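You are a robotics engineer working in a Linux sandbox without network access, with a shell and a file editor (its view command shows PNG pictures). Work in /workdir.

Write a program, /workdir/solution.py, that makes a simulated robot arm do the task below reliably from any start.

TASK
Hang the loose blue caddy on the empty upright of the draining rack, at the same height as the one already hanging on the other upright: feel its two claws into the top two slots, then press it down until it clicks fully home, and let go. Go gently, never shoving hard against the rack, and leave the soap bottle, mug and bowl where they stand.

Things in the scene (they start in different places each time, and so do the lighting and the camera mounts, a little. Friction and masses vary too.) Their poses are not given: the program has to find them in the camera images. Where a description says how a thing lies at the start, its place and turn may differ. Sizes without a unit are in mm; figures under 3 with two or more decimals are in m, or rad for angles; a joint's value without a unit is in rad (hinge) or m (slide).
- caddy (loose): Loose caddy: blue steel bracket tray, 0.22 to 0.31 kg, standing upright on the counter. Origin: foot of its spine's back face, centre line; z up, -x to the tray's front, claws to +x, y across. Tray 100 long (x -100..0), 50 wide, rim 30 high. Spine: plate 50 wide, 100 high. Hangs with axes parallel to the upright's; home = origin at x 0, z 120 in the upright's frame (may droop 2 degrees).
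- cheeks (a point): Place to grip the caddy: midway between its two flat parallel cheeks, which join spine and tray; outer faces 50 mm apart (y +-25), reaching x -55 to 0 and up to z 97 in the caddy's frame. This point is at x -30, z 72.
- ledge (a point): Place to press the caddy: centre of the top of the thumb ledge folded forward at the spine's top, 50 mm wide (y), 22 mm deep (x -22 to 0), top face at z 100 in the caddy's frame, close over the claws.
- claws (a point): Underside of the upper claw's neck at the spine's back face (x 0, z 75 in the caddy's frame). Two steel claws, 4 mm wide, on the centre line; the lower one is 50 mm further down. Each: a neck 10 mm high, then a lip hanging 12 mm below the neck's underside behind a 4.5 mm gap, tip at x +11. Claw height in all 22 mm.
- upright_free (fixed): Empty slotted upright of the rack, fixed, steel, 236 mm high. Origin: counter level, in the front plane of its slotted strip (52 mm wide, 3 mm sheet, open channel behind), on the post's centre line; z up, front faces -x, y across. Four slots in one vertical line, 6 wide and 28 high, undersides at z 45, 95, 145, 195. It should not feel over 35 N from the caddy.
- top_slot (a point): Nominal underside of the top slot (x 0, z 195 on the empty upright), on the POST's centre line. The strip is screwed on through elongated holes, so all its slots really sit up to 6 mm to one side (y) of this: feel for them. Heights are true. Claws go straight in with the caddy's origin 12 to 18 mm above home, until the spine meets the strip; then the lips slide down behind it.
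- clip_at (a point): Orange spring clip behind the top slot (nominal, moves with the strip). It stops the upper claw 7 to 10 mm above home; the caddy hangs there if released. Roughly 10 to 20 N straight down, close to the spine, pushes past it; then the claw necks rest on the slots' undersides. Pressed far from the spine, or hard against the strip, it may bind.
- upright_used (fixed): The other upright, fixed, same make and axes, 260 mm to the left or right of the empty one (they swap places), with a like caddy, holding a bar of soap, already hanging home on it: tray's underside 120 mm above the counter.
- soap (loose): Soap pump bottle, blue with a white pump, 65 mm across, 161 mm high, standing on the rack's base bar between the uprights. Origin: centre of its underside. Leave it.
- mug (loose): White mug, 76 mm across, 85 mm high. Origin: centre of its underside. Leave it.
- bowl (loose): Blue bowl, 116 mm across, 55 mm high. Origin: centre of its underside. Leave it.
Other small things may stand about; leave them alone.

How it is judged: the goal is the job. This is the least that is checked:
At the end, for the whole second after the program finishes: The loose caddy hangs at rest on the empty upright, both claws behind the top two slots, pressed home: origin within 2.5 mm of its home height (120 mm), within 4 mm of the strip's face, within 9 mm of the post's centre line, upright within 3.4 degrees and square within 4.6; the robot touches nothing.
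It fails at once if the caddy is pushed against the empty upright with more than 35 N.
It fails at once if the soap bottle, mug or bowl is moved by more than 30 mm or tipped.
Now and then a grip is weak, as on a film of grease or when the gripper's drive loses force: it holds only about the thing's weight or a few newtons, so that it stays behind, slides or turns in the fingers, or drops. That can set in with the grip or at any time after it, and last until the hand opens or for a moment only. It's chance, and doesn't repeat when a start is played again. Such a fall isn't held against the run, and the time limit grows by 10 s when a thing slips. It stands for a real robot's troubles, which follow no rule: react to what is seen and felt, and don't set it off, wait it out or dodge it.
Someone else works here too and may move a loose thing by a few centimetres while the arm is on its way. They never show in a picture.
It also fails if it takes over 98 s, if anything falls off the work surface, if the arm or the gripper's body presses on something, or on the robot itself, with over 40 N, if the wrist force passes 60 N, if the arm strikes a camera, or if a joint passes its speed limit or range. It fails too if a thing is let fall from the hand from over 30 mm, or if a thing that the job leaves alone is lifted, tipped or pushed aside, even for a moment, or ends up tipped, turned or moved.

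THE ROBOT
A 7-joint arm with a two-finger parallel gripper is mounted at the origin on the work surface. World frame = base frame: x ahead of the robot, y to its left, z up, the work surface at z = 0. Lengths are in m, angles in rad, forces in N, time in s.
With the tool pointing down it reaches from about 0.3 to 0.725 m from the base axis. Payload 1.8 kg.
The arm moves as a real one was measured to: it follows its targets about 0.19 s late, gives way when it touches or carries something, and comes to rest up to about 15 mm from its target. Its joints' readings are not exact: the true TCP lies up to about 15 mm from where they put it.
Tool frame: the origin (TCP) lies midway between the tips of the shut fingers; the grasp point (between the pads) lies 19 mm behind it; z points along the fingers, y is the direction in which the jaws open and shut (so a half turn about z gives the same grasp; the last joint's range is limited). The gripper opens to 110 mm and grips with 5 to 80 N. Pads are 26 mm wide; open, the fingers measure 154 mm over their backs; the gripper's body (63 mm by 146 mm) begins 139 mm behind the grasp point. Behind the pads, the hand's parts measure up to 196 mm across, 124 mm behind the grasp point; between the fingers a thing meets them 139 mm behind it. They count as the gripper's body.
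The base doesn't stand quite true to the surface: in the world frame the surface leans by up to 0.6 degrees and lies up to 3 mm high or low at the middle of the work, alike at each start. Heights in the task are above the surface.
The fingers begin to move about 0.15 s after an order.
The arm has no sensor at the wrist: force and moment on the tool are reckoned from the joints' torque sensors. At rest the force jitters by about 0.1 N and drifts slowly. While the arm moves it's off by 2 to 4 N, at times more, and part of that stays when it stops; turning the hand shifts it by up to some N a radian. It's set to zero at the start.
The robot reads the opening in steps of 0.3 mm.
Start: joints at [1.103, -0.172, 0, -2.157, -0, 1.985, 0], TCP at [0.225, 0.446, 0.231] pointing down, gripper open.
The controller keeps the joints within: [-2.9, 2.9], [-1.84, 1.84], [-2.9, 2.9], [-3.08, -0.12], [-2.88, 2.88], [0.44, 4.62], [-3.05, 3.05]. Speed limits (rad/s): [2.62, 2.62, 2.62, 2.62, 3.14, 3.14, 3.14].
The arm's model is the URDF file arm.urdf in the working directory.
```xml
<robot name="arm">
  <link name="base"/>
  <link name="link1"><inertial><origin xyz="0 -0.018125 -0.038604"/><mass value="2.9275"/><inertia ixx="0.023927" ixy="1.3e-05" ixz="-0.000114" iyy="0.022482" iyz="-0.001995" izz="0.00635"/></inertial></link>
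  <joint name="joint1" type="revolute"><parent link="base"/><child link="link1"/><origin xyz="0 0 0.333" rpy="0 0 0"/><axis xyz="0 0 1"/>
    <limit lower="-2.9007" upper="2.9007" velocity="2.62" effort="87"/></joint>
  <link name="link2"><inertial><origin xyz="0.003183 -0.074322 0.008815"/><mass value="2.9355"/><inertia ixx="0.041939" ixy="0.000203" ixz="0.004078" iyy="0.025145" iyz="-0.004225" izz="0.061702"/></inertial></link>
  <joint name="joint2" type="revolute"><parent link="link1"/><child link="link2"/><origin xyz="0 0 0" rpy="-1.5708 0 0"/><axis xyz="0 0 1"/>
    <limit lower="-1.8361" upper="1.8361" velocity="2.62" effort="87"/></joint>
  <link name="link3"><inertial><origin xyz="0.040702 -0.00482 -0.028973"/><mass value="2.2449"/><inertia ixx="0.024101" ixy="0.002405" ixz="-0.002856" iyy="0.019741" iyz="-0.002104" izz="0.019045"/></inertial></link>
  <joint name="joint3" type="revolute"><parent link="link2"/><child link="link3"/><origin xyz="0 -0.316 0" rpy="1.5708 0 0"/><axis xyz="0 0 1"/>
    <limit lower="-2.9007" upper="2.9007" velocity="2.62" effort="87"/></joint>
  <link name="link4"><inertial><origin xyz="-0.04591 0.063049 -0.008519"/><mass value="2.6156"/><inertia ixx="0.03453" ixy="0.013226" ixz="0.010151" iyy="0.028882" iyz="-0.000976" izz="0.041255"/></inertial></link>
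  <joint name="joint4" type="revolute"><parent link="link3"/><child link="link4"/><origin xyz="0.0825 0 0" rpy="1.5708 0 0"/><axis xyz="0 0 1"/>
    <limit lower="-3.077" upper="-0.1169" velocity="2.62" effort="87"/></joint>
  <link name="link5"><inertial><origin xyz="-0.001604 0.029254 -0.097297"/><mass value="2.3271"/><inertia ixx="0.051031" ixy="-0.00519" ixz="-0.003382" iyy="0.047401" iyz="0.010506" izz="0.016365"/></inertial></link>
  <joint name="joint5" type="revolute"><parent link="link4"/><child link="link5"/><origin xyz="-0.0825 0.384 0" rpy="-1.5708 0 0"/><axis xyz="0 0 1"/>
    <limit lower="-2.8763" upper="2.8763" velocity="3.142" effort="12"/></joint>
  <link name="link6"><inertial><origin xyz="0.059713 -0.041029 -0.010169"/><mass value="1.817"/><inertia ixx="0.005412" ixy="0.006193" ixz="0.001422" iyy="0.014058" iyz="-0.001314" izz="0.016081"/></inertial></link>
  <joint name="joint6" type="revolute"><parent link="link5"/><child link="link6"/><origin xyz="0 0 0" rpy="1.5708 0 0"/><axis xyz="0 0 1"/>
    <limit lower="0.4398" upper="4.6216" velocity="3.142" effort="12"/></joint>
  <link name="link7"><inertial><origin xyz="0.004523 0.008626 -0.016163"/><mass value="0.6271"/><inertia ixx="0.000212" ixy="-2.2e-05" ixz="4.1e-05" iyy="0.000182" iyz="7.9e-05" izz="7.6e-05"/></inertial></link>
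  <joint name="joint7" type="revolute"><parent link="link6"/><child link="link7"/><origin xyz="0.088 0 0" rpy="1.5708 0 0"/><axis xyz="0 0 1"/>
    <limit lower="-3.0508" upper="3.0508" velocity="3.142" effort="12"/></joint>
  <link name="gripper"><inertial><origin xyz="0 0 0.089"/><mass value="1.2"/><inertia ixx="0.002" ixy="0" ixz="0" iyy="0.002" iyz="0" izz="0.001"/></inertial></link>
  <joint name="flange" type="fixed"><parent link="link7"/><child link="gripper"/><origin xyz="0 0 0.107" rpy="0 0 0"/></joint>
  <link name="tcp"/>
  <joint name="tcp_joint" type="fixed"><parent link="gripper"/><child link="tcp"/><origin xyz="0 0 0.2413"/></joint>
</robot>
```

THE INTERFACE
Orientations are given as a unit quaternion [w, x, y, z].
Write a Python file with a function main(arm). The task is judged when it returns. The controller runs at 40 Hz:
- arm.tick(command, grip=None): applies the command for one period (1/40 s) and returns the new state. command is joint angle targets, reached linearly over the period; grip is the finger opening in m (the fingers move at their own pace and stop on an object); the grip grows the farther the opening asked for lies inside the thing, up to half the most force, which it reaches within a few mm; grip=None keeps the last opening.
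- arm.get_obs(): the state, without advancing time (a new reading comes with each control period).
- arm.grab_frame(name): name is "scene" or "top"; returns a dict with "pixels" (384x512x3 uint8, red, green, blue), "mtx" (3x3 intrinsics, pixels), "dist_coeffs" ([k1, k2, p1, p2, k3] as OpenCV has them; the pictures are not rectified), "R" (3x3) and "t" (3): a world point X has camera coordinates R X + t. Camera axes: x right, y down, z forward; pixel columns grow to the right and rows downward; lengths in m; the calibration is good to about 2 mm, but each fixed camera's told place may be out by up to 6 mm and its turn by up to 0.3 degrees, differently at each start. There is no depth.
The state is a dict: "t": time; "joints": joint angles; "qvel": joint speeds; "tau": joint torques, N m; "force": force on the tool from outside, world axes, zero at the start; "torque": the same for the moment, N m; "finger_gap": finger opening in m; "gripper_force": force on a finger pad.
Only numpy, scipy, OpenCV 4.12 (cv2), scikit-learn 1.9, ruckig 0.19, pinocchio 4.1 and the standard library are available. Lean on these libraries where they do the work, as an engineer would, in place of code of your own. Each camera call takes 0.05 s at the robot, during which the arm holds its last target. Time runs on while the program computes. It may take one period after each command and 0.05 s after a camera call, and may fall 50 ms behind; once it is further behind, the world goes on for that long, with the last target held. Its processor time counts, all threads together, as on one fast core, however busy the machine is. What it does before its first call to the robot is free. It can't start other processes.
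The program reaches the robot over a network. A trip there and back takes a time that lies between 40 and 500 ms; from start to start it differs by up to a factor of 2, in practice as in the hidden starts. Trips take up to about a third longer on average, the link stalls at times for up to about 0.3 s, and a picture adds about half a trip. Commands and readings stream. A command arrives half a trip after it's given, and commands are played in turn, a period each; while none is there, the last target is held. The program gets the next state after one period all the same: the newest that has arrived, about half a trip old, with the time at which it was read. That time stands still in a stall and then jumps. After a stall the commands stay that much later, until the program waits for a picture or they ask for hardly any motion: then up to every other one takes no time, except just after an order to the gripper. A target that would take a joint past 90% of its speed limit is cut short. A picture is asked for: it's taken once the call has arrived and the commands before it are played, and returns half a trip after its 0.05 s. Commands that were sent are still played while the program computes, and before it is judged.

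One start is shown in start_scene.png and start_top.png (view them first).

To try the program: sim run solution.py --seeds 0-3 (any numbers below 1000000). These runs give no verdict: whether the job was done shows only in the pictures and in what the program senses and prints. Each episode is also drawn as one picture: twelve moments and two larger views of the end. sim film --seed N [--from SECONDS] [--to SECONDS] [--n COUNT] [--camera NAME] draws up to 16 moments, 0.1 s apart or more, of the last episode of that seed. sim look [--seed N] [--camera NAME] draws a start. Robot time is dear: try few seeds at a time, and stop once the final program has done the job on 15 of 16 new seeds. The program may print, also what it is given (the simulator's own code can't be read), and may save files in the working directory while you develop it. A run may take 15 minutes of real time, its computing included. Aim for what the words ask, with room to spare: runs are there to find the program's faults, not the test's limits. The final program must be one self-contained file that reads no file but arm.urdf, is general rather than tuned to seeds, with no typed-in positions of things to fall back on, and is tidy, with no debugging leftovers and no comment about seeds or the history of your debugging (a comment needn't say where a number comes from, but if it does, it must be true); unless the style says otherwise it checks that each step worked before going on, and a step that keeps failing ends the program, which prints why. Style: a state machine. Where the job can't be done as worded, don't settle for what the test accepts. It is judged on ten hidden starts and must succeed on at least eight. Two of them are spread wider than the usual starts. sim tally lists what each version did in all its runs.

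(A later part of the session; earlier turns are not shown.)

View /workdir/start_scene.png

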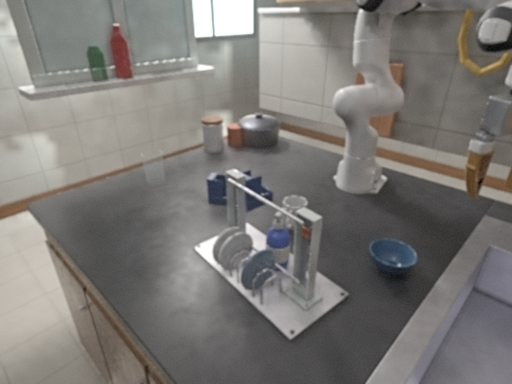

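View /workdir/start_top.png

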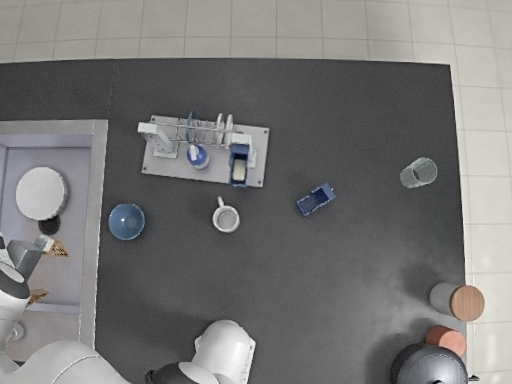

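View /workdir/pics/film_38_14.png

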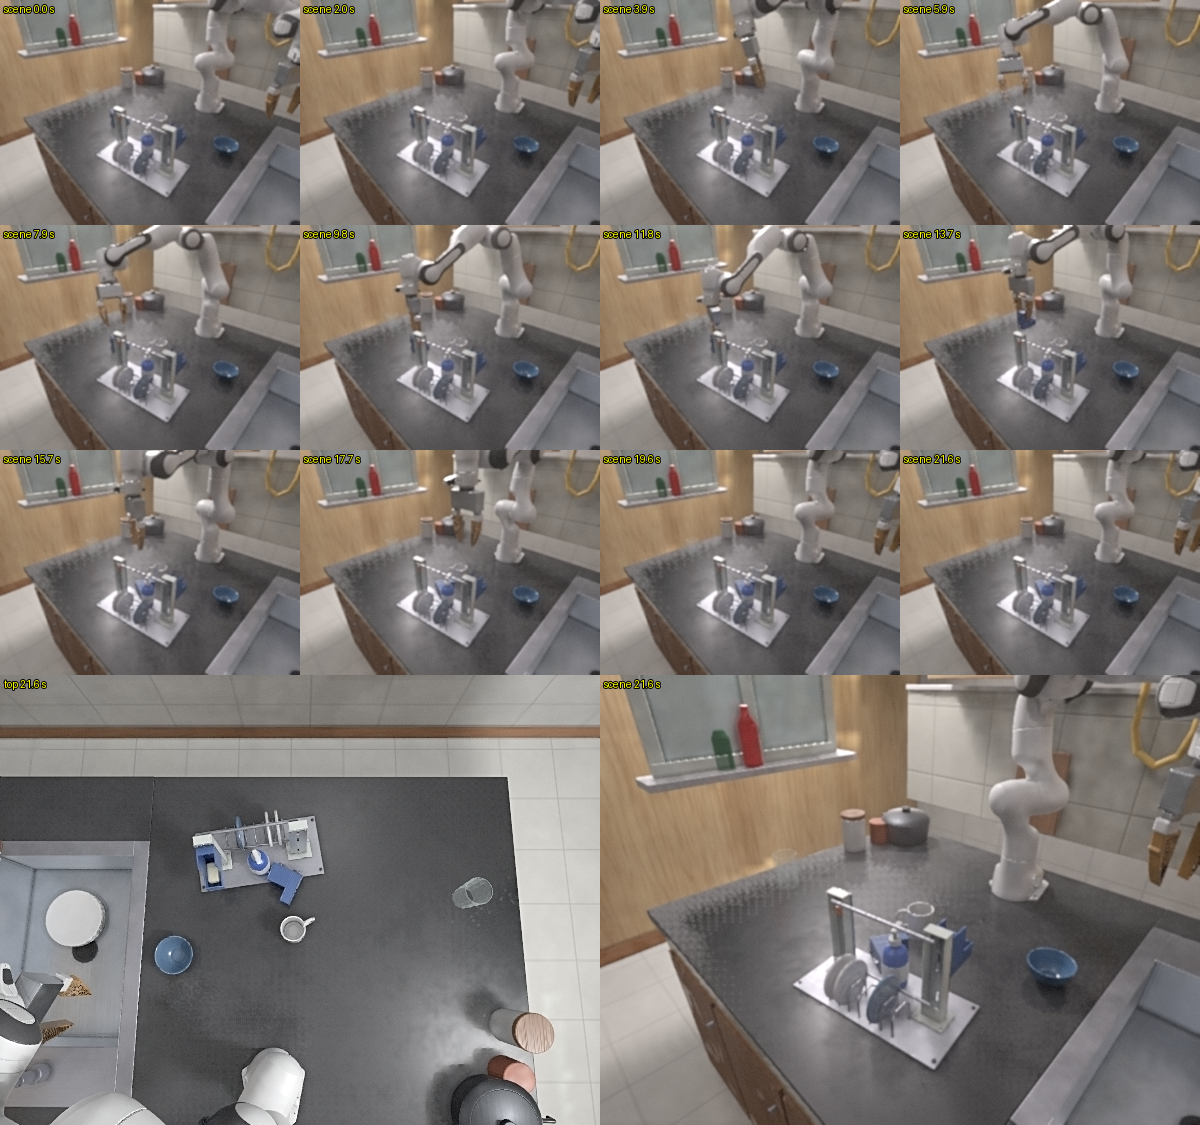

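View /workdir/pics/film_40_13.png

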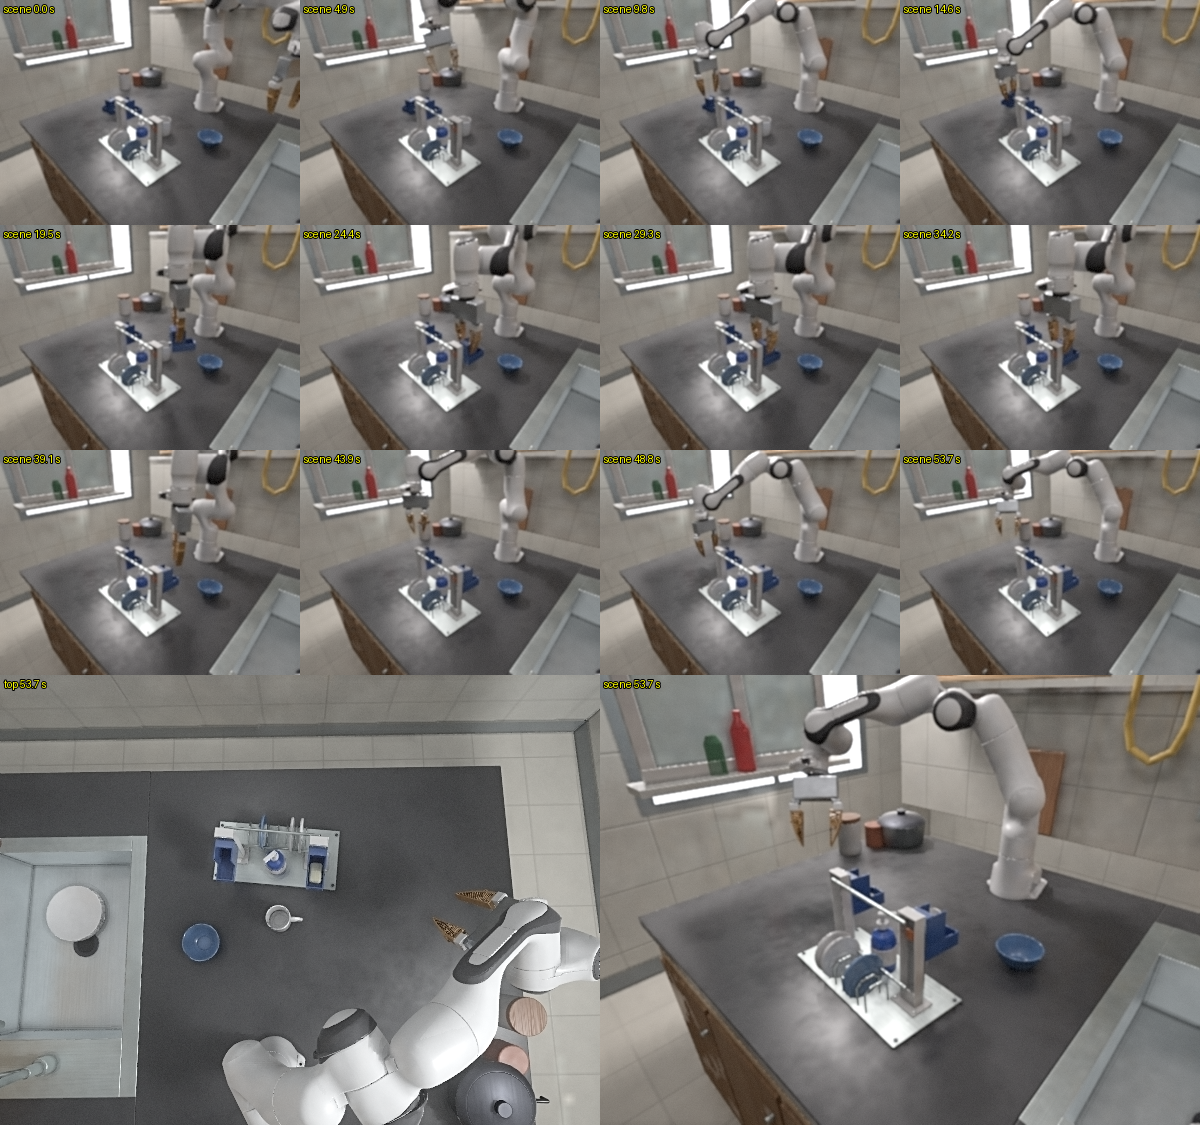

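```bash
cd /workdir; python - <<'E'
exec(open('dev/ed.py').read())
rep('''        if caddy is None:
            return self.divert("recover", "the caddy is not where it was")''','''        if caddy is None or np.linalg.norm(caddy.translation - self.caddy.translation) > 0.12:
            return self.divert("recover", "the caddy is not where it was")''')
rep("PRESS_FORCES = (14.0, 23.0)","LEAST_PRESS, MOST_PRESS = 14.0, 22.0");rep("PRESS_FORCES[1]","MOST_PRESS");rep("PRESS_FORCES[0]","LEAST_PRESS");rep("robot.force, 27.0","robot.force, 28.0")
save()
E
sed -n '/^# -* the job/,$p' solution.py
```

```text
# ---------------------------------------------------------------- the job

FREE = Feeler.FREE
ALL_FREE = [FREE] * 6
OPEN, AJAR, SHUT = 92 * MM, 74 * MM, 38 * MM
CADDY_WIDTH = 50 * MM
TRAVEL_HEIGHT = 290 * MM        # of the fingertips, clear of the rack
CARRY_HEIGHT = 150 * MM         # of the caddy's underside, clear of the things on the counter
LANE = -155 * MM        # the carried caddy keeps this far before the uprights, clear of the hanging one
LEAN = 4 * DEG          # tips the upper claw forward, so that it finds its slot alone
SWEEP = 10 * MM
FEEL_FORCE = 4.5
LEAST_PRESS, MOST_PRESS = 14.0, 22.0
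MOST_VISITS = 5
TIME_LIMIT, SLIP_ALLOWANCE = 98.0, 10.0


class Job:
    """The state machine: each state is a method that returns the name of the next.

    survey > look > grasp > carry > sight > touch > search > insert > seat > press > release > verify
    A miss at the slots leads through back_out to sight, a bad grip through put_down to look, a lost
    caddy through recover to look, and a caddy left on the clip through regrip to press.
    """

    def __init__(self, arm):
        self.robot = Robot(arm)
        self.park = self.robot.tool
        self.corrections = {"top": np.zeros(6), "scene": np.zeros(6)}
        self.drift = np.zeros(3)        # where the cameras see the hand, less where the joints put it
        self.deadline = TIME_LIMIT
        self.bad_grip = self.pressed = False
        self.free_spot = None
        self.state = "survey"

    def run(self):
        visits = Counter()
        while self.state != "done":
            visits[self.state] += 1
            if visits[self.state] > MOST_VISITS:
                raise Failure(f"step '{self.state}' keeps failing")
            if self.robot.time > self.deadline:
                raise Failure("out of time")
            print(f"{self.robot.time:5.1f} s  {self.state}")
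            try:
                self.state = getattr(self, self.state)()
            except Interrupt as interrupt:
                self.state = self.divert(interrupt.state, str(interrupt))
        print(f"{self.robot.time:5.1f} s  the caddy hangs home")

    # ---- helpers

    @staticmethod
    def divert(state, reason):
        print(f"         {reason}")
        return state

    def slipped(self):
        self.bad_grip = True
        self.deadline = TIME_LIMIT + SLIP_ALLOWANCE

    def watch_grip(self):
        """Runs every period while the caddy is held."""
        robot = self.robot
        if robot.state["finger_gap"] < CADDY_WIDTH - 6 * MM:
            self.slipped()
            robot.watch = None
            raise Interrupt("recover", "the caddy has left the fingers")
        if not self.bad_grip and max(state["gripper_force"] for state in robot.recent) < 15:
            self.slipped()
            way_out = {"carry": "put_down", "sight": "put_down", "touch": "back_out", "search": "back_out", "insert": "back_out"}
            if self.state in way_out:
                raise Interrupt(way_out[self.state], "the grip has gone weak")

    def take_hold(self):
        """Shut the fingers; True if they lie flat on the caddy's cheeks."""
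        robot = self.robot
        for robot.opening in np.r_[np.linspace(robot.opening, 62 * MM, 6), np.linspace(62 * MM, 46 * MM, 18)]:
            robot.step()
        robot.set_fingers(SHUT)
        if not CADDY_WIDTH - 5 * MM < robot.state["finger_gap"] < CADDY_WIDTH + 1 * MM:
            return False
        robot.payload, robot.watch, self.bad_grip = CADDY_WEIGHT, self.watch_grip, False
        return True

    def let_go(self, opening, rise):
        """Open the fingers and draw the hand back along them."""
        robot = self.robot
        robot.payload, robot.watch = 0.0, None
        robot.relax()
        robot.set_fingers(opening)
        robot.move(robot.tool * pose([0, 0, -rise]), speed=0.2)

    def view(self, name):
        self.robot.wait(0.1)
        return View(self.robot.arm.grab_frame(name), self.corrections[name])

    def holding(self, caddy):
        """The tool pose that puts the held caddy at a pose."""
        return caddy * self.in_hand.inverse()

    def lane_entry(self, point):
        """The tool pose where the way from a point joins the lane along the rack, wide of the rack's ends."""
        y, wide = self.rack.actInv(point)[1], 2 * UPRIGHT_Y + 30 * MM
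        if abs(y) > wide:
            y = np.copysign(max(0.8 * abs(y), wide), y)
        return self.holding(self.rack * pose([LANE, y, CARRY_HEIGHT]))

    def sighting(self, scene, shapes_at):
        """A sighting of the caddy in the scene camera, without what is hidden, glaring or blue anyway."""
        solids = np.vstack([place(self.rack, RACK), self.hung])
        near_fingers = scene.pixels_near(self.fingers(), 7)
        fingers = np.zeros(scene.grey.shape, np.uint8)
        fingers[near_fingers[:, 1], near_fingers[:, 0]] = at(scene.orange, near_fingers) > 0.5
        glare = np.uint8((scene.grey > self.first_scene.grey + 25) & (scene.grey > 135))
        spoilt = self.scene_blue | scene.teal | (widen(glare, 1) > 0) | (widen(fingers, 4) > 0)
        return Sighting(scene, scene.blue, shapes_at, lambda p: (scene.distance(solids, p) > 1.5) & ~at(spoilt, p))

    def fingers(self):
        return place(shifted(self.robot.tool, self.drift), finger_shapes(self.robot.state["finger_gap"]))

    def find_caddy(self, top):
        """The loose caddy, standing on the counter or on the rack's base plate, or None."""
        fingers = self.fingers()
        caddy = find_standing_caddy(top, self.rack, lambda p: (top.distance(self.hung, p) > 3) & (top.distance(fingers, p) > 2))
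        if caddy is not None:
            x, y, _ = self.rack.actInv(caddy.act(CHEEKS))
            if PLATE_RIM[:, 0].min() < x and abs(y) < PLATE_RIM[:, 1].max():
                caddy = shifted(caddy, [0, 0, PLATE_TOP * MM])
        return caddy

    def grasp_pose(self):
        """The tool pose on the cheeks: upright if there is room, else leaning away from the rack."""
        solids = np.vstack([RACK, place(self.rack.inverse(), self.hung)])
        for pitch in np.array([0, -15, 15, -30, 30]) * DEG:
            tool = self.caddy * pose(CHEEKS, pitch=pitch) * FLIP * pose(-GRASP_POINT)
            swept = np.vstack([place(self.rack.actInv(tool), HAND - [0, 0, back]) for back in (0, 0.03, 0.06, 0.09)])
            if clearance(swept, solids) > 8 * MM:
                return shifted(tool, -self.drift)
        raise Failure("the caddy stands where the hand cannot get at it")

    def hanging_height(self, scene, top=None):
        """How far above home the caddy is seen on the upright, and the doubt of that; None if it is not there."""
        def shapes_at(x):
            claw = pose(CLAW_TIP + [x[0], self.slot_y + x[1], HOME_HEIGHT + x[2]], pitch=x[3])
            return place(self.upright * claw * pose(-CLAW_TIP), CADDY)

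        sightings = [self.sighting(scene, shapes_at)]
        if top:
            sightings.append(Sighting(top, top.blue, shapes_at, lambda p: ~at(top.teal, p)))
        x, covariance, mismatch = fit_outline(sightings, np.zeros(4), [0.7 * MM, 4 * MM, 10 * MM, 1 * DEG], 6)
        print("HANG", x / MM, np.sqrt(np.diag(covariance)) / MM, mismatch)
        return (x[2], np.sqrt(covariance[2, 2])) if mismatch < 0.35 and abs(x[2]) < 20 * MM else None

    # ---- states

    def survey(self):
        """Find the rack, its empty upright and the caddy."""
        top, scene = self.view("top"), self.view("scene")
        found = find_rack(top, scene)
        if found is None:
            return self.divert("survey", "the rack is not to be seen")
        self.rack, self.corrections = found
        hung = {side: place(self.rack * pose([0, side * UPRIGHT_Y, HOME_HEIGHT]), CADDY) for side in (-1, 1)}
        blueness = {side: at(top.blue, top.pixels_near(shapes, 0.1)).mean() for side, shapes in hung.items()}
        side = min(blueness, key=blueness.get)
        if blueness[-side] < blueness[side] + 0.2:
            return self.divert("survey", "cannot tell which upright is empty")
        self.hung, self.upright, self.slot_y = hung[-side], self.rack * pose([0, side * UPRIGHT_Y, 0]), 0.0
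        self.top_eye = top.mount.translation
        self.caddy = self.find_caddy(top)
        if self.caddy is None:
            return self.divert("survey", "the caddy is not to be seen")
        pixels = scene.pixels_near(place(self.caddy, CADDY), 5)
        blue = widen(scene.blue, 1) > 0.3
        blue[pixels[:, 1], pixels[:, 0]] = False
        self.scene_blue, self.first_scene = blue, scene
        return "look"

    def look(self):
        """Hover by the caddy, leaning out of the top camera's way, and see both it and the fingers."""
        robot = self.robot
        middle = self.caddy.act(np.array([-45 * MM, 0, 0]))
        bearing = np.arctan2(middle[1], middle[0])
        aside = np.array([np.sin(bearing), -np.cos(bearing), 0])
        if aside @ (self.top_eye - middle) > 0.03:
            aside = -aside
        spot = middle + 0.05 * aside + [0, 0, 0.16]
        if clearance(self.rack.actInv(spot)[None], RACK) < 0.2 and abs(self.rack.actInv(spot)[1]) < 0.25:
            spot[2] = TRAVEL_HEIGHT
        lean = pin.exp3(29 * DEG * np.cross([0, 0, 1], aside))
        choices = [pin.SE3(lean @ (pose(yaw=bearing + turn) * FLIP).rotation, spot) for turn in (-90 * DEG, 90 * DEG)]
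        wrist = robot.solve(self.grasp_pose(), robot.target)[6]
        tool = min(choices, key=lambda choice: abs(robot.solve(choice, robot.target)[6] - wrist))
        here = robot.fk(robot.target)
        far = np.linalg.norm(spot - here.translation) > 0.2
        way = [at_height(here, TRAVEL_HEIGHT), at_height(tool, TRAVEL_HEIGHT)] if far else []
        robot.opening = OPEN
        robot.move(*way, tool, speed=0.6)
        robot.settle(5 * MM, least=0.2)
        top = self.view("top")
        fingers = place(robot.tool, finger_shapes(robot.state["finger_gap"]))
        sighting = Sighting(top, top.orange, lambda x: fingers + x, lambda p: np.ones(len(p), bool))
        drift, _, mismatch = fit_outline([sighting], np.zeros(3), [10 * MM, 10 * MM, 2 * MM])
        print("DRIFT", drift / MM, mismatch)
        if mismatch < 0.35:
            self.drift = drift
        caddy = self.find_caddy(top)
        if caddy is None or np.linalg.norm(caddy.translation - self.caddy.translation) > 0.12:
            return self.divert("recover", "the caddy is not where it was")
        self.caddy = caddy
        return "grasp"

    def bearing_of_caddy(self):
        """Where across its line of sight the scene camera sees the standing caddy, and the doubt of that."""
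        scene, shapes = self.view("scene"), place(self.caddy, CADDY)
        sighting = self.sighting(scene, lambda x: shapes + scene.mount.rotation[:, :2] @ x)
        x, covariance, mismatch = fit_outline([sighting], np.zeros(2), [20 * MM] * 2, 12)
        print("STAY", x / MM, np.sqrt(np.diag(covariance)) / MM, mismatch)
        return x, np.sqrt(np.diag(covariance)) if mismatch < 0.3 else np.inf

    def grasp(self):
        """Lower the open fingers over the cheeks and shut them."""
        robot = self.robot
        before, doubt_before = self.bearing_of_caddy()
        tool = self.grasp_pose()
        awkward = abs(robot.solve(tool, robot.target)[6]) == robot.LAST_JOINT_RANGE
        if awkward:
            tool = tool * pose(yaw=np.pi)
        above = tool * pose([0, 0, -0.075])
        here = robot.fk(robot.target)
        way = [at_height(above, here.translation[2])] if here.translation[2] > 0.2 else []
        robot.move(*way, above)
        after, doubt_after = self.bearing_of_caddy()
        if np.any(np.abs(after - before) > 4 * MM + 2 * np.hypot(doubt_before, doubt_after)):
            return self.divert("look", "the caddy has been moved")
        if not robot.move(tool, speed=0.1, stop_force=9):
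            robot.move(above)
            return self.divert("look", "the fingers met something")
        robot.settle(2 * MM, least=0.15)
        if not self.take_hold():
            self.let_go(OPEN, 0.075)
            return self.divert("look", "the fingers missed the cheeks")
        grip = FLIP * pose(yaw=np.pi * awkward)
        cheeks = shifted(robot.tool, self.drift).actInv(self.caddy * pose(CHEEKS)) * grip.inverse()
        pitch = np.arctan2(cheeks.rotation[0, 2], cheeks.rotation[2, 2])
        self.in_hand = pose(cheeks.translation * [1, 0, 1], pitch=pitch) * grip * pose(-CHEEKS)
        return "turn" if awkward else "carry"

    def turn(self):
        """Turn the caddy a little where it stands: as it stood, its grip was beyond the last joint's range."""
        robot, turn = self.robot, pose(CHEEKS, yaw=30 * DEG) * pose(-CHEEKS)
        self.caddy = self.caddy * turn
        robot.move(shifted(self.holding(self.caddy), -self.drift))
        robot.wait(0.2)
        self.let_go(OPEN, 0.085)
        return "look"

    def carry(self):
        """Lift the caddy and take it along the rack to the empty upright."""
        self.free_spot = self.free_spot or self.caddy
        lifted = self.robot.fk(self.robot.target) * pose([0, 0, -CARRY_HEIGHT])
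        self.robot.move(lifted, self.lane_entry(self.caddy.translation), self.lane_entry(self.upright.translation),
                        self.sighting_poses()[0])
        return "sight"

    def sighting_poses(self):
        """Tool poses that show the held caddy clearly to the scene camera: side on, then square to the rack."""
        scene = self.first_scene
        usable = self.sighting(scene, None).usable

        def both_ways(spot):
            eye = self.upright.actInv(scene.mount.translation) - spot
            side_on = np.arctan2(eye[1], eye[0]) - np.copysign(80 * DEG, eye[1])
            return [self.upright * pose(spot + CHEEKS, yaw=yaw) * pose(-CHEEKS) for yaw in (side_on, 0)]

        def cost(spot):
            hidden = 1 - np.mean([usable(scene.pixels_near(place(caddy, CADDY), 4)).mean() for caddy in both_ways(spot)])
            return hidden + 0.8 * np.linalg.norm(spot - [0, 0, ENTRY_HEIGHT])

        return [self.holding(caddy) for caddy in both_ways(min(box((-60, -95, -130), (0,), (140, 175, 210)), key=cost))]

    def sight(self):
        """See the held caddy against the rack: it checks the grip and cancels the arm's and the camera's errors.

        The unknowns are the hand's shift in the upright's axes, and the caddy's slide and pitch in the fingers.
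        """
        robot, axes = self.robot, self.upright.rotation

        def held(x):
            return self.in_hand * pose(CHEEKS + [x[3], 0, 0], pitch=x[4]) * pose(-CHEEKS)

        def take_sighting():
            robot.settle(4 * MM, least=0.1)
            scene, tool = self.view("scene"), shifted(robot.tool, self.drift)
            return self.sighting(scene, lambda x: place(tool * held(x), CADDY) + axes @ x[:3])

        side_on = take_sighting()
        x, _, mismatch = fit_outline([side_on], np.zeros(5), [7 * MM] * 3 + [6 * MM, 15 * DEG], 16)
        print("SIGHT", x[:4] / MM, x[4] / DEG, mismatch)
        if mismatch > 0.25 or abs(x[4]) > 8 * DEG or x[2] < -14 * MM or np.linalg.norm(x[:4]) > 22 * MM or self.bad_grip:
            self.slipped()
            self.in_hand = held(x * (mismatch < 0.25))
            return self.divert("put_down", "the caddy is not held as it should be")
        robot.move(self.sighting_poses()[1])
        x, covariance, mismatch = fit_outline([side_on, take_sighting()], x, [7 * MM] * 3 + [6 * MM, 2 * DEG], 5)
        print("SIGHT", x[:4] / MM, x[4] / DEG, np.sqrt(np.diag(covariance)) / MM, mismatch)
        self.in_hand = held(x)
        self.drift = self.drift + axes @ x[:3]
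        to_claw = np.c_[np.eye(3), [1, 0, 0], np.cross([0, 1, 0], CLAW_TIP - CHEEKS)]
        self.drift_covariance = to_claw @ covariance @ to_claw.T + np.eye(3) * (1 * MM) ** 2
        return "touch"

    def touch(self):
        """Touch the strip on the bar below the top slot, which settles what the camera could not see: the depth."""
        robot = self.robot
        self.feel, aim, z = None, shifted(self.upright, -self.drift), ENTRY_HEIGHT + CLAW_TIP[2] - 13 * MM
        claw = aim * pose([-15 * MM, 0, z], pitch=LEAN)
        if not robot.move(self.holding(claw * pose(-CLAW_TIP)), speed=0.2, stop_force=12):
            return self.divert("back_out", "the caddy met something")
        robot.settle(1.5 * MM, least=0.4)
        feel = self.feel = Feeler(robot, aim, self.in_hand)
        for t in clock(3.6):
            feel.step([34 * MM, 0, z, 0, LEAN, 0])
            if t > 0.9 and feel.anchor[0] - feel.now[0] > 8 * MM and feel.moved(0.2)[0] < 0.5 * MM:
                break
        else:
            return self.divert("back_out", "the strip was not felt")
        for _ in clock(0.6):
            feel.step([FREE, 0, z, 0, LEAN, 0], [FEEL_FORCE, 0, 0])
        self.strip_x = feel.now[0]
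        error = self.drift_covariance[0] / self.drift_covariance[0, 0] * self.strip_x
        self.drift = self.drift - self.upright.rotation @ error
        self.post_y, self.home_z = error[1], HOME_HEIGHT + CLAW_TIP[2] + error[2]
        print("TOUCH", feel.now / MM, error / MM)
        return "search"

    def search(self):
        """Slide the upper claw across the strip until it dips into the slot."""
        feel, z = self.feel, self.home_z + ENTRY_HEIGHT - HOME_HEIGHT
        y = self.post_y - SWEEP
        for t in clock(3.5):
            feel.step([self.strip_x - 3 * MM, y, z, 0, LEAN, 0])
            if np.abs(feel.now[1:3] - [y, z]).max() < 1 * MM:
                break
        for t in clock(2):
            feel.step([self.strip_x + 2 * MM if t < 0.4 else FREE, y, z, 0, LEAN, 0], [FEEL_FORCE * (t >= 0.4), 0, 0])
            if t > 0.8 and feel.moved(0.3)[0] < 0.2 * MM:
                break
        start = len(feel.trail) - 1
        for self.way, rise in ((1, 0), (-1, 4 * MM), (1, -5 * MM)):
            while self.way * (feel.now[1] - self.post_y) < SWEEP + 1.5 * MM:
                y += self.way * 5 * MM * DT
                feel.step([FREE, y, z + rise, 0, LEAN, 0], [FEEL_FORCE, self.way, 0])
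                lately = np.median([past[0] for past in feel.trail[start:][-50:]])
                if feel.now[0] > min(lately + 0.8 * MM, self.strip_x + 2.5 * MM) or abs(y - feel.now[1]) > 14 * MM:
                    self.strip_x = min(lately, self.strip_x + 1 * MM)
                    return "insert"
            y = feel.anchor[1] = feel.now[1]
        return self.divert("back_out", "no slot was felt")

    def insert(self):
        """Keep pushing, and work the caddy up, down and round until both claws are in."""
        feel = self.feel
        y, z, scan = feel.now[1] + self.way * 1.5 * MM, feel.now[2], 0.0
        print("SLOT", feel.now / MM)
        for t in clock(9):
            depth = feel.now[0] - self.strip_x
            if depth > 5.5 * MM:
                return "seat"
            if depth < 2.3 * MM or t > 4:
                scan += DT
            height = z + np.interp(scan, [0, 0.3, 2.6, 6.5, 9], [0, 0, -9 * MM, 6 * MM, 0])
            roll = -self.way * min(2 + t / 5, 3) * DEG * np.sin(2 * np.pi * max(t - 0.5, 0) / 4)
            nudge = -self.way * 3 * np.sin(2 * np.pi * max(t - 0.3, 0) / 1.3)
            feel.step([FREE, y, height, roll, LEAN, 0], [5.5, nudge, 0])
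        return self.divert("back_out", "the claws would not go in")

    def seat(self):
        """Bring the spine flat against the strip."""
        feel = self.feel
        z = feel.now[2]
        for t in clock(4):
            pitch = 0.5 * DEG if t < 1.2 else FREE
            feel.step([FREE, FREE, z, FREE, pitch, 0], [7, 0, 0], SPINE_MIDDLE)
            moved = feel.moved(0.4)
            if t > 1.7 and moved[0] < 0.2 * MM and abs(moved[4]) < 0.15 * DEG:
                break
        depth = feel.now[0] - self.strip_x
        print("SEATED", feel.now / MM, depth / MM)
        if abs(depth - CLAW_TIP[0]) > 3.5 * MM:
            return self.divert("back_out", "the spine did not meet the strip")
        self.slot_y = feel.now[1] - self.post_y
        return "press"

    def press(self):
        """Slide the lips down behind the strip, press past the clip, and tug to feel that they hold."""
        feel = self.feel
        for t in clock(5):
            force = min(3 + 6 * t, MOST_PRESS)
            above = feel.now[2] - self.home_z
            rock = 30 * MM * np.sin(2 * np.pi * t / 1.5) if t > 1.5 and above > 9 * MM else 0
            feel.step(ALL_FREE, [np.interp(above, [6 * MM, 10 * MM], [1, 4]), 0, -force], SPINE_MIDDLE + [0, 0, rock])
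            if above < -9 * MM or (above < 4 * MM and force > LEAST_PRESS and feel.moved(0.3)[2] > -0.4 * MM):
                break
        print("PRESSED", feel.now / MM, above / MM, force, feel.load)
        x = feel.now[0]
        for t in clock(0.9):
            feel.step(ALL_FREE, [-3 if t < 0.6 else 0, 0, -2], SPINE_MIDDLE)
        pulled = x - feel.now[0]
        print("TUGGED", feel.now / MM, pulled / MM)
        self.pressed = -9 * MM < above < 9.5 * MM and pulled < 3.5 * MM and not self.bad_grip
        if self.pressed:
            return "release"
        if above < 9.5 * MM or self.bad_grip:
            self.robot.relax()
            seen = self.hanging_height(self.view("scene"))
            if seen and -5 * MM < seen[0] < 11 * MM:
                return self.divert("release", "the fingers slid, but the caddy hangs on the upright")
        return self.divert("back_out", "the claws are not hooked")

    def release(self):
        self.let_go(AJAR, 0.1)
        return "verify"

    def verify(self):
        """See that the caddy hangs at its home height."""
        seen = self.hanging_height(self.view("scene"))
        if seen is None:
            return self.divert("recover", "the caddy is not to be seen on the upright")
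        return self.judge(*seen)

    def judge(self, height, doubt):
        """What was felt decides where the camera is in doubt."""
        if height < 4 * MM + (doubt if self.pressed else -doubt):
            return "done"
        return self.divert("regrip", f"the caddy seems to hang {height / MM:.0f} mm high")

    def regrip(self):
        """Take the hanging caddy by its cheeks again, to press it once more."""
        robot = self.robot
        if robot.time > self.deadline - 14:
            raise Failure("no time is left to press again")
        self.in_hand = pose(GRASP_POINT) * FLIP * pose(-CHEEKS)
        hanging = pose([0, self.slot_y, HOME_HEIGHT + 8 * MM])
        tool = self.holding(shifted(self.upright * hanging, -self.drift))
        robot.opening = OPEN - 10 * MM
        robot.move(shifted(tool, [0, 0, 0.11]), shifted(tool, [0, 0, 0.075]))
        robot.wait(0.2)
        if not robot.move(tool, speed=0.1, stop_force=9):
            return self.divert("release", "the fingers met something")
        robot.settle(2 * MM)
        if not self.take_hold():
            return self.divert("release", "the fingers missed the cheeks")
        robot.relax()
        self.feel = Feeler(robot, self.upright, self.in_hand)
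        self.home_z = self.feel.now[2] - 8 * MM
        return "press"

    def back_out(self):
        """Draw the claws out of the rack, lifting them over the slots' undersides if they are hooked."""
        robot, feel = self.robot, self.feel
        if feel is not None:
            feel.most_load, x = np.inf, feel.now[0]
            for t in clock(5):
                hooked = t > 1 and feel.now[0] > x - 3 * MM
                feel.step(ALL_FREE, [-5, 0, 6 if hooked else 0])
                if feel.now[0] < x - 14 * MM:
                    break
            else:
                return self.divert("release", "the claws are hooked after all")
        robot.relax()
        robot.move(shifted(robot.tool, self.upright.rotation @ [-0.03, 0, 0]), self.sighting_poses()[0], speed=0.2)
        return "sight"

    def put_down(self):
        """Stand a badly held caddy where it came from, to grip it anew."""
        robot = self.robot
        self.caddy = self.free_spot
        tool = shifted(self.holding(self.caddy), -self.drift)
        here = robot.fk(robot.target)
        if np.linalg.norm((tool.translation - here.translation)[:2]) > 0.05:
            over = shifted(tool, [0, 0, CARRY_HEIGHT])
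            way = [at_height(here, max(over.translation[2], here.translation[2])),
                   self.lane_entry(here.translation), self.lane_entry(self.caddy.translation)]
            robot.move(*way, over, shifted(tool, [0, 0, 0.07]), speed=0.45)
        robot.wait(0.2)
        for _ in range(2):      # the second go makes sure that a stop was the counter and not noise
            if robot.move(shifted(tool, [0, 0, -10 * MM]), speed=0.08, stop_force=7):
                robot.wait(0.3)
                break
        self.let_go(OPEN, 0.085)
        return "look"

    def recover(self):
        """Clear the cameras' view and find out where the caddy is."""
        robot = self.robot
        self.let_go(AJAR, max(TRAVEL_HEIGHT - robot.tool.translation[2], 0.01))
        robot.move(at_height(self.park, TRAVEL_HEIGHT), speed=0.6)
        robot.wait(0.2)
        top = self.view("top")
        seen = self.hanging_height(self.view("scene"), top)
        if seen:
            return self.judge(*seen)
        self.caddy = self.find_caddy(top)
        if self.caddy is None:
            raise Failure("the caddy is not to be seen standing upright")
        return "look"


def main(arm):
    try:
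        Job(arm).run()
    except Failure as failure:
        print(f"Stopped: {failure}")
```

```bash
cd /workdir; python - <<'E'
exec(open('dev/ed.py').read())
rep('''        """One period at self.target, adding joint torques and a wrench (world axes, at the TCP)."""
        torque = torque + self.bias + self.jacobian(self.target, self.tcp_id).T @ (wrench + [0, 0, self.payload, 0, 0, 0])
''','''        """One period at self.target, adding joint torques and a wrench (world axes, at the TCP).

        Returns whether a new reading came: none does while the link stalls.
        """
        wrench = wrench + [0, 0, self.payload, 0, 0, 0]
        torque = torque + self.bias + self.jacobian(self.target, self.tcp_id).T @ wrench
''')
between('''        self.state = self.arm.tick(''','    def relax','''        before, self.state = self.time, self.arm.tick(self.target + offset, self.opening)
        self.ticks += 1
        if self.time == before:
            return False
        self.recent.append(self.state)
        if self.watch:
            self.watch()
        return True

    def wait(self, seconds):
        readings = 0
        while readings < seconds / DT:
            readings += self.step()

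    def picture(self, camera):
        """A frame taken at rest; the readings are brought up to the same moment."""
        self.wait(0.1)
        frame = self.arm.grab_frame(camera)
        self.state = self.arm.get_obs()
        self.recent.extend([self.state] * self.recent.maxlen)
        return frame

''')
rep('''            error = self.target - self.state["joints"]
            self.bias += 1.3 * DT * self.gains(self.JOINT_STIFFNESS, self.FLANGE_STIFFNESS) @ error
            self.step(dither=True)
''','''            if not self.step(dither=True):
                continue
            error = self.target - self.state["joints"]
            self.bias += 1.3 * DT * self.gains(self.JOINT_STIFFNESS, self.FLANGE_STIFFNESS) @ error
''')
between('    def set_fingers','class Feeler','''    def open_fingers(self, opening):
        self.opening = opening
        for _ in clock(2):
            self.step()
            if self.state["finger_gap"] > opening - 2 * MM:
                break

    def close_fingers(self, width):
        """Grip a thing of about this width, slowly at the end so as not to knock it."""
        near = width + 12 * MM
        for opening in np.r_[np.linspace(self.opening, near, 6), np.linspace(near, width - 4 * MM, 18)]:
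            self.opening = opening
            self.step()
        self.opening = width - 12 * MM
        for _ in clock(1.2):
            self.step()
            if self.state["gripper_force"] > 30:
                break
        self.wait(0.2)


''')
rep('''        for self.target, qd, qdd in zip(path, speeds, accelerations):
''','''        for target, qd, qdd in zip(path, speeds, accelerations):
            self.target = target
''')
rep('''        robot.step(robot.drag(speeds, self.CREEP), wrench, dither=True)
        self.trail.append(self.coordinates(robot.tool))
''','''        if robot.step(robot.drag(speeds, self.CREEP), wrench, dither=True):
            self.trail.append(self.coordinates(robot.tool))
''')
rep('''def clock(seconds):
    return np.arange(DT, seconds, DT)


''','')
rep('''class Interrupt(''','''def clock(seconds):
    """The times of the periods in a stretch of time."""
    return np.arange(DT, seconds, DT)


class Interrupt(''')
between('        for robot.opening in','        if not CADDY_WIDTH - 5','        robot.close_fingers(CADDY_WIDTH)\n')
rep('robot.set_fingers(opening)','robot.open_fingers(opening)')
rep('OPEN, AJAR, SHUT = 92 * MM, 74 * MM, 38 * MM\nCADDY_WIDTH = 50 * MM\n','OPEN, AJAR = 92 * MM, 76 * MM\n')
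rep('CADDY_WEIGHT = 2.6\n','CADDY_WIDTH = 50 * MM\nCADDY_WEIGHT = 2.6\n')
rep('''        self.robot.wait(0.1)
        return View(self.robot.arm.grab_frame(name), self.corrections[name])''','''        return View(self.robot.picture(name), self.corrections[name])''')
between('LANE = -155','MOST_VISITS','''LANE = -155 * MM                # the carried caddy keeps this far before the uprights, clear of the hanging one
LEAN = 4 * DEG                  # tips the upper claw forward, so that it finds its slot alone
SWEEP = 10 * MM                 # to either side of the post's centre line
FEEL_FORCE = 4.5
LEAST_PRESS, MOST_PRESS = 14.0, 22.0
''')
between('        self.robot = Robot(arm)','    def run(self)','''        self.robot = Robot(arm)
        self.park = self.robot.tool
        self.state = "survey"
        self.deadline = TIME_LIMIT
        # What has been seen.
        self.corrections = {"top": np.zeros(6), "scene": np.zeros(6)}
        self.rack = self.upright = self.hung = self.caddy = self.free_spot = None
        self.top_eye = self.first_scene = self.scene_blue = self.show_poses = None
        self.drift = np.zeros(3)        # where the cameras see the hand, less where the joints put it
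        self.drift_covariance = None
        # What has been felt.
        self.in_hand = self.feel = None
        self.strip_x = self.post_y = self.home_z = None     # in the feeler's coordinates
        self.slot_y, self.sweep_way = 0.0, 1
        self.bad_grip = self.pressed = False

''')
rep('''            way_out = {"carry": "put_down", "sight": "put_down", "touch": "back_out", "search": "back_out", "insert": "back_out"}
            if self.state in way_out:
                raise Interrupt(way_out[self.state], "the grip has gone weak")
''','''            if self.state in ("carry", "sight"):
                raise Interrupt("put_down", "the grip has gone weak")
            if self.state in ("touch", "search", "insert"):
                raise Interrupt("back_out", "the grip has gone weak")
''')
rep('''        caddy = find_standing_caddy(top, self.rack, lambda p: (top.distance(self.hung, p) > 3) & (top.distance(fingers, p) > 2))
''','''        caddy = find_standing_caddy(top, self.rack,
                                    lambda p: (top.distance(self.hung, p) > 3) & (top.distance(fingers, p) > 2))
''')
rep('''self.hung, self.upright, self.slot_y = hung[-side], self.rack * pose([0, side * UPRIGHT_Y, 0]), 0.0''','''self.hung, self.upright = hung[-side], self.rack * pose([0, side * UPRIGHT_Y, 0])''')
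rep('''        self.scene_blue, self.first_scene = blue, scene
''','''        self.scene_blue, self.first_scene = blue, scene
        self.show_poses = self.choose_show_poses(scene)
''')
# move helpers out of the states section
def cut(a,b):
    global s
    i=s.index(a);j=s.index(b,i);t=s[i:j];s=s[:i]+s[j:];return t
cut('    def bearing_of_caddy','    def grasp(self');cut('    def sighting_poses','    def sight(self');judge=cut('    def judge(self','    def regrip')
rep('    # ---- states\n','''    def glimpse(self):
        """Where across its line of sight the scene camera sees the standing caddy, the doubt, and the mismatch."""
        scene, shapes = self.view("scene"), place(self.caddy, CADDY)
        sighting = self.sighting(scene, lambda x: shapes + scene.mount.rotation[:, :2] @ x)
        x, covariance, mismatch = fit_outline([sighting], np.zeros(2), [20 * MM] * 2, 12)
        print("STAY", x / MM, mismatch)
        return x, np.sqrt(np.diag(covariance)), mismatch

    def moved_since(self, glimpse):
        """Whether the caddy has moved since a glimpse, as far as the rack lets the scene camera see."""
        before, doubt_before, mismatch_before = glimpse
        if mismatch_before > 0.3:
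            return False
        after, doubt, mismatch = self.glimpse()
        shifted_far = np.any(np.abs(after - before) > 4 * MM + 2 * np.hypot(doubt, doubt_before))
        return shifted_far or mismatch_before + 0.2 < mismatch < 1

    def choose_show_poses(self, scene):
        """Poses before the upright that show the caddy clearly to the scene camera: side on, then square."""
        usable = self.sighting(scene, None).usable

        def both_ways(spot):
            eye = self.upright.actInv(scene.mount.translation) - spot
            side_on = np.arctan2(eye[1], eye[0]) - np.copysign(80 * DEG, eye[1])
            return [self.upright * pose(spot + CHEEKS, yaw=yaw) * pose(-CHEEKS) for yaw in (side_on, 0)]

        def cost(spot):
            clear = np.mean([usable(scene.pixels_near(place(caddy, CADDY), 4)).mean() for caddy in both_ways(spot)])
            return 0.8 * np.linalg.norm(spot - [0, 0, ENTRY_HEIGHT]) - clear

        return both_ways(min(box((-60, -95, -130), (0,), (140, 175, 210)), key=cost))

'''+judge.replace("What was felt decides where the camera is in doubt.","The next state for a caddy seen hanging; what was felt decides where the camera is in doubt.")+'    # ---- states\n')
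rep("before, doubt_before = self.bearing_of_caddy()","glimpse = self.glimpse()")
rep('''        after, doubt_after = self.bearing_of_caddy()
        if np.any(np.abs(after - before) > 4 * MM + 2 * np.hypot(doubt_before, doubt_after)):
''','''        if self.moved_since(glimpse):
''')
rep("[6]) == robot.LAST","[6]) >= robot.LAST")
rep('''        self.robot.move(lifted, self.lane_entry(self.caddy.translation), self.lane_entry(self.upright.translation),
                        self.sighting_poses()[0])''','''        lane = self.lane_entry(self.caddy.translation), self.lane_entry(self.upright.translation)
        self.robot.move(lifted, *lane, self.holding(self.show_poses[0]), speed=0.28)''')
rep("robot.move(self.sighting_poses()[1])","robot.move(self.holding(self.show_poses[1]))")
rep('''        robot.move(shifted(robot.tool, self.upright.rotation @ [-0.03, 0, 0]), self.sighting_poses()[0], speed=0.2)
''','''        clear = shifted(robot.tool, self.upright.rotation @ [-0.03, 0, 0])
        robot.move(clear, self.holding(self.show_poses[0]), speed=0.2)
''')
rep('''        if mismatch > 0.25 or abs(x[4]) > 8 * DEG or x[2] < -14 * MM or np.linalg.norm(x[:4]) > 22 * MM or self.bad_grip:
''','''        astray = abs(x[4]) > 8 * DEG or x[2] < -14 * MM or np.linalg.norm(x[:4]) > 22 * MM
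        if astray or mismatch > 0.25 or self.bad_grip:
''')
rep('''        for t in clock(3.6):
            feel.step([34 * MM, 0, z, 0, LEAN, 0])
            if t > 0.9 and feel.anchor[0] - feel.now[0] > 8 * MM and feel.moved(0.2)[0] < 0.5 * MM:
                break
        else:
            return self.divert("back_out", "the strip was not felt")
''','''        for t in clock(5):
            feel.step([min(feel.now[0] + 10 * MM, 34 * MM), 0, z, 0, LEAN, 0])
            if t > 1.3 and feel.moved(0.5)[0] < 0.8 * MM:
                break
        if feel.now[0] > 24 * MM:
            return self.divert("back_out", "the strip was not felt")
''')
rep('''        for t in clock(3.5):
            feel.step([self.strip_x - 3''','''        for _ in clock(3.5):
            feel.step([self.strip_x - 3''')
rep('''        for t in clock(2):
            feel.step([self.strip_x + 2 * MM if t < 0.4 else FREE, y, z, 0, LEAN, 0], [FEEL_FORCE * (t >= 0.4), 0, 0])
            if t > 0.8 and feel.moved(0.3)[0] < 0.2 * MM:
''','''        for _ in clock(0.4):
            feel.step([self.strip_x + 2 * MM, y, z, 0, LEAN, 0])
        for t in clock(2.5):
            feel.step([FREE, y, z, 0, LEAN, 0], [FEEL_FORCE, 0, 0])
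            if t > 0.5 and feel.now[0] > self.strip_x - 1.5 * MM and feel.moved(0.3)[0] < 0.2 * MM:
''')
between('        for self.way, rise','            y = feel.anchor[1] = ','''        for way, rise in ((1, 0), (-1, 4 * MM), (1, -5 * MM)):
            while way * (feel.now[1] - self.post_y) < SWEEP + 1.5 * MM:
                y += way * 5 * MM * DT
                feel.step([FREE, y, z + rise, 0, LEAN, 0], [FEEL_FORCE, way, 0])
                lately = np.median([past[0] for past in feel.trail[start:][-50:]])
                dipped = feel.now[0] > min(lately + 0.8 * MM, self.strip_x + 2.5 * MM)
                caught = abs(y - feel.now[1]) > 14 * MM
                if dipped or caught:
                    self.strip_x, self.sweep_way = min(lately, self.strip_x + 1 * MM), way
                    return "insert"
''')
rep("        feel = self.feel\n        y, z, scan","        feel, way = self.feel, self.sweep_way\n        y, z, scan")
s=s.replace("self.way","way")
between('''        x = feel.now[0]
        for t in clock(0.9)''','        if self.pressed:','''        self.pressed = -9 * MM < above < 9.5 * MM and not self.bad_grip and self.holds_when_tugged()
''')
rep('''    def judge(self''','''    def holds_when_tugged(self):
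        feel, x = self.feel, self.feel.now[0]
        for t in clock(1):
            feel.step(ALL_FREE, [-3 if t < 0.6 else 0, 0, -2], SPINE_MIDDLE)
        print("TUGGED", (x - feel.now[0]) / MM)
        return feel.now[0] > x - 3.5 * MM

    def judge(self''')
rep('''    def release(self):
''','''    def release(self):
        """Let go and lift the hand clear."""
''')
rep("        robot.opening = OPEN - 10 * MM\n","        robot.opening = AJAR\n")
save()
w=open('dev/wrap.txt').read().replace(",'aim')",")")
open('dev/wrap.txt','w').write(w)
E
awk 'length>120{print FILENAME": "FNR": "$0}' solution.py
cat > dev/kin.py <<'E'
import sys,itertools;sys.path.insert(0,'.')
from solution import *
import solution,pickle,glob
np.set_printoptions(precision=2,suppress=True)
q0=np.array([1.103,-.172,0,-2.157,0,1.985,0])
class A:
    def get_obs(s): return dict(joints=q0,t=0,finger_gap=.1,force=np.zeros(3))
d=pickle.load(open('data/run13.pkl','rb'));sc=View(d['pics'][1]['frame'],np.zeros(6));rng=np.random.default_rng(0);worst=0;minr=9
class Stop(Exception):pass
for n in range(120):
    j=Job(A());r=j.robot;j.rack=pose([rng.uniform(.48,.71),rng.uniform(-.04,.22),0],yaw=rng.uniform(-.35,.35));sd=rng.choice([-1,1]);j.upright=j.rack*pose([0,sd*.13,0]);j.hung=place(j.rack*pose([0,-sd*.13,.12]),CADDY)
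    j.caddy=pose([rng.uniform(.33,.58),rng.uniform(-.52,-.24),0],yaw=rng.uniform(-3.14,3.14))*pose([.045,0,0]);j.top_eye=np.array([.27,-.11,1.27]);j.first_scene=sc;j.scene_blue=sc.blue>9;j.show_poses=j.choose_show_poses(sc)
    S=np.vstack([RACK,place(j.rack.inverse(),j.hung)]);cl=[9,9]
    def move(*t,speed=.35,stop_force=None):
        global worst,minr
        p=r.plan(t,speed);worst=max(worst,np.abs(np.diff(p,axis=0)).max()*40);r.target=p[-1]
        for q in p[::4]:
            T=j.rack.actInv(r.fk(q));cl[0]=min(cl[0],clearance(place(T,HAND),S));minr=min(minr,np.hypot(*r.fk(q).translation[:2]))
            if j.in_hand is not None and stage=='carry': cl[1]=min(cl[1],clearance(place(T*j.in_hand,np.vstack([CADDY.reshape(-1,3),[CLAW_TIP]])),S))
        return True
    def stop(*a,**k): raise Stop
    r.move=move;r.settle=stop
    try:
        stage='look'
        try:j.look()
        except Stop:pass
        stage='grasp';g=j.grasp_pose();move(g*pose([0,0,-.075]));move(g);j.in_hand=g.actInv(j.caddy);stage='carry';j.carry();move(j.holding(j.show_poses[1]));c=list(cl);stage='touch'
        move(j.holding(j.upright*pose([.02,0,.214],pitch=LEAN)*pose(-CLAW_TIP)));stage='release';move(j.holding(j.upright*pose([.012,0,.22])))
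        if min(c)<.025: print(n,'near',np.array(c),j.rack.actInv(j.caddy.translation))
    except Failure as e: print(n,stage,e,j.upright.translation,j.caddy.translation)
print(worst,minr)
E
python dev/kin.py
```

```text
solution.py: 299:             ledge, hollow = (sample(top.grey, top.project(place(caddy_at(x), spots))).mean() for spots in (LEDGE, HOLLOW))
solution.py: 374:         if np.any(joints < self.model.lowerPositionLimit + 0.05) or np.any(joints > self.model.upperPositionLimit - 0.05):
solution.py: 401:         return self.gains(self.JOINT_DAMPING, self.FLANGE_DAMPING) @ speeds + 0.9 * self.FRICTION * np.tanh(speeds / creep)
1 look a pose is out of the arm's reach [ 0.69 -0.02  0.  ] [ 0.51 -0.48  0.  ]
4 release a pose is out of the arm's reach [0.69 0.34 0.  ] [ 0.47 -0.44  0.  ]
14 look a pose is out of the arm's reach [ 0.74 -0.16  0.  ] [ 0.52 -0.47  0.  ]
37 release a pose is out of the arm's reach [0.7 0.3 0. ] [ 0.56 -0.31  0.  ]
49 look a pose is out of the arm's reach [ 0.68 -0.02  0.  ] [ 0.57 -0.45  0.  ]
53 near [0.01 0.02] [-0.12 -0.24  0.  ]
56 look a pose is out of the arm's reach [ 0.5  -0.17  0.  ] [ 0.62 -0.5   0.  ]
77 touch a pose is out of the arm's reach [0.7  0.33 0.  ] [ 0.31 -0.43  0.  ]
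101 look a pose is out of the arm's reach [ 0.47 -0.09  0.  ] [ 0.56 -0.46  0.  ]
105 near [0.02 0.05] [-0.03 -0.27  0.  ]
108 look a pose is out of the arm's reach [ 0.65 -0.07  0.  ] [ 0.6  -0.45  0.  ]
118 release a pose is out of the arm's reach [0.72 0.29 0.  ] [ 0.48 -0.38  0.  ]
1.8313938779300853 0.23652179578255073
```

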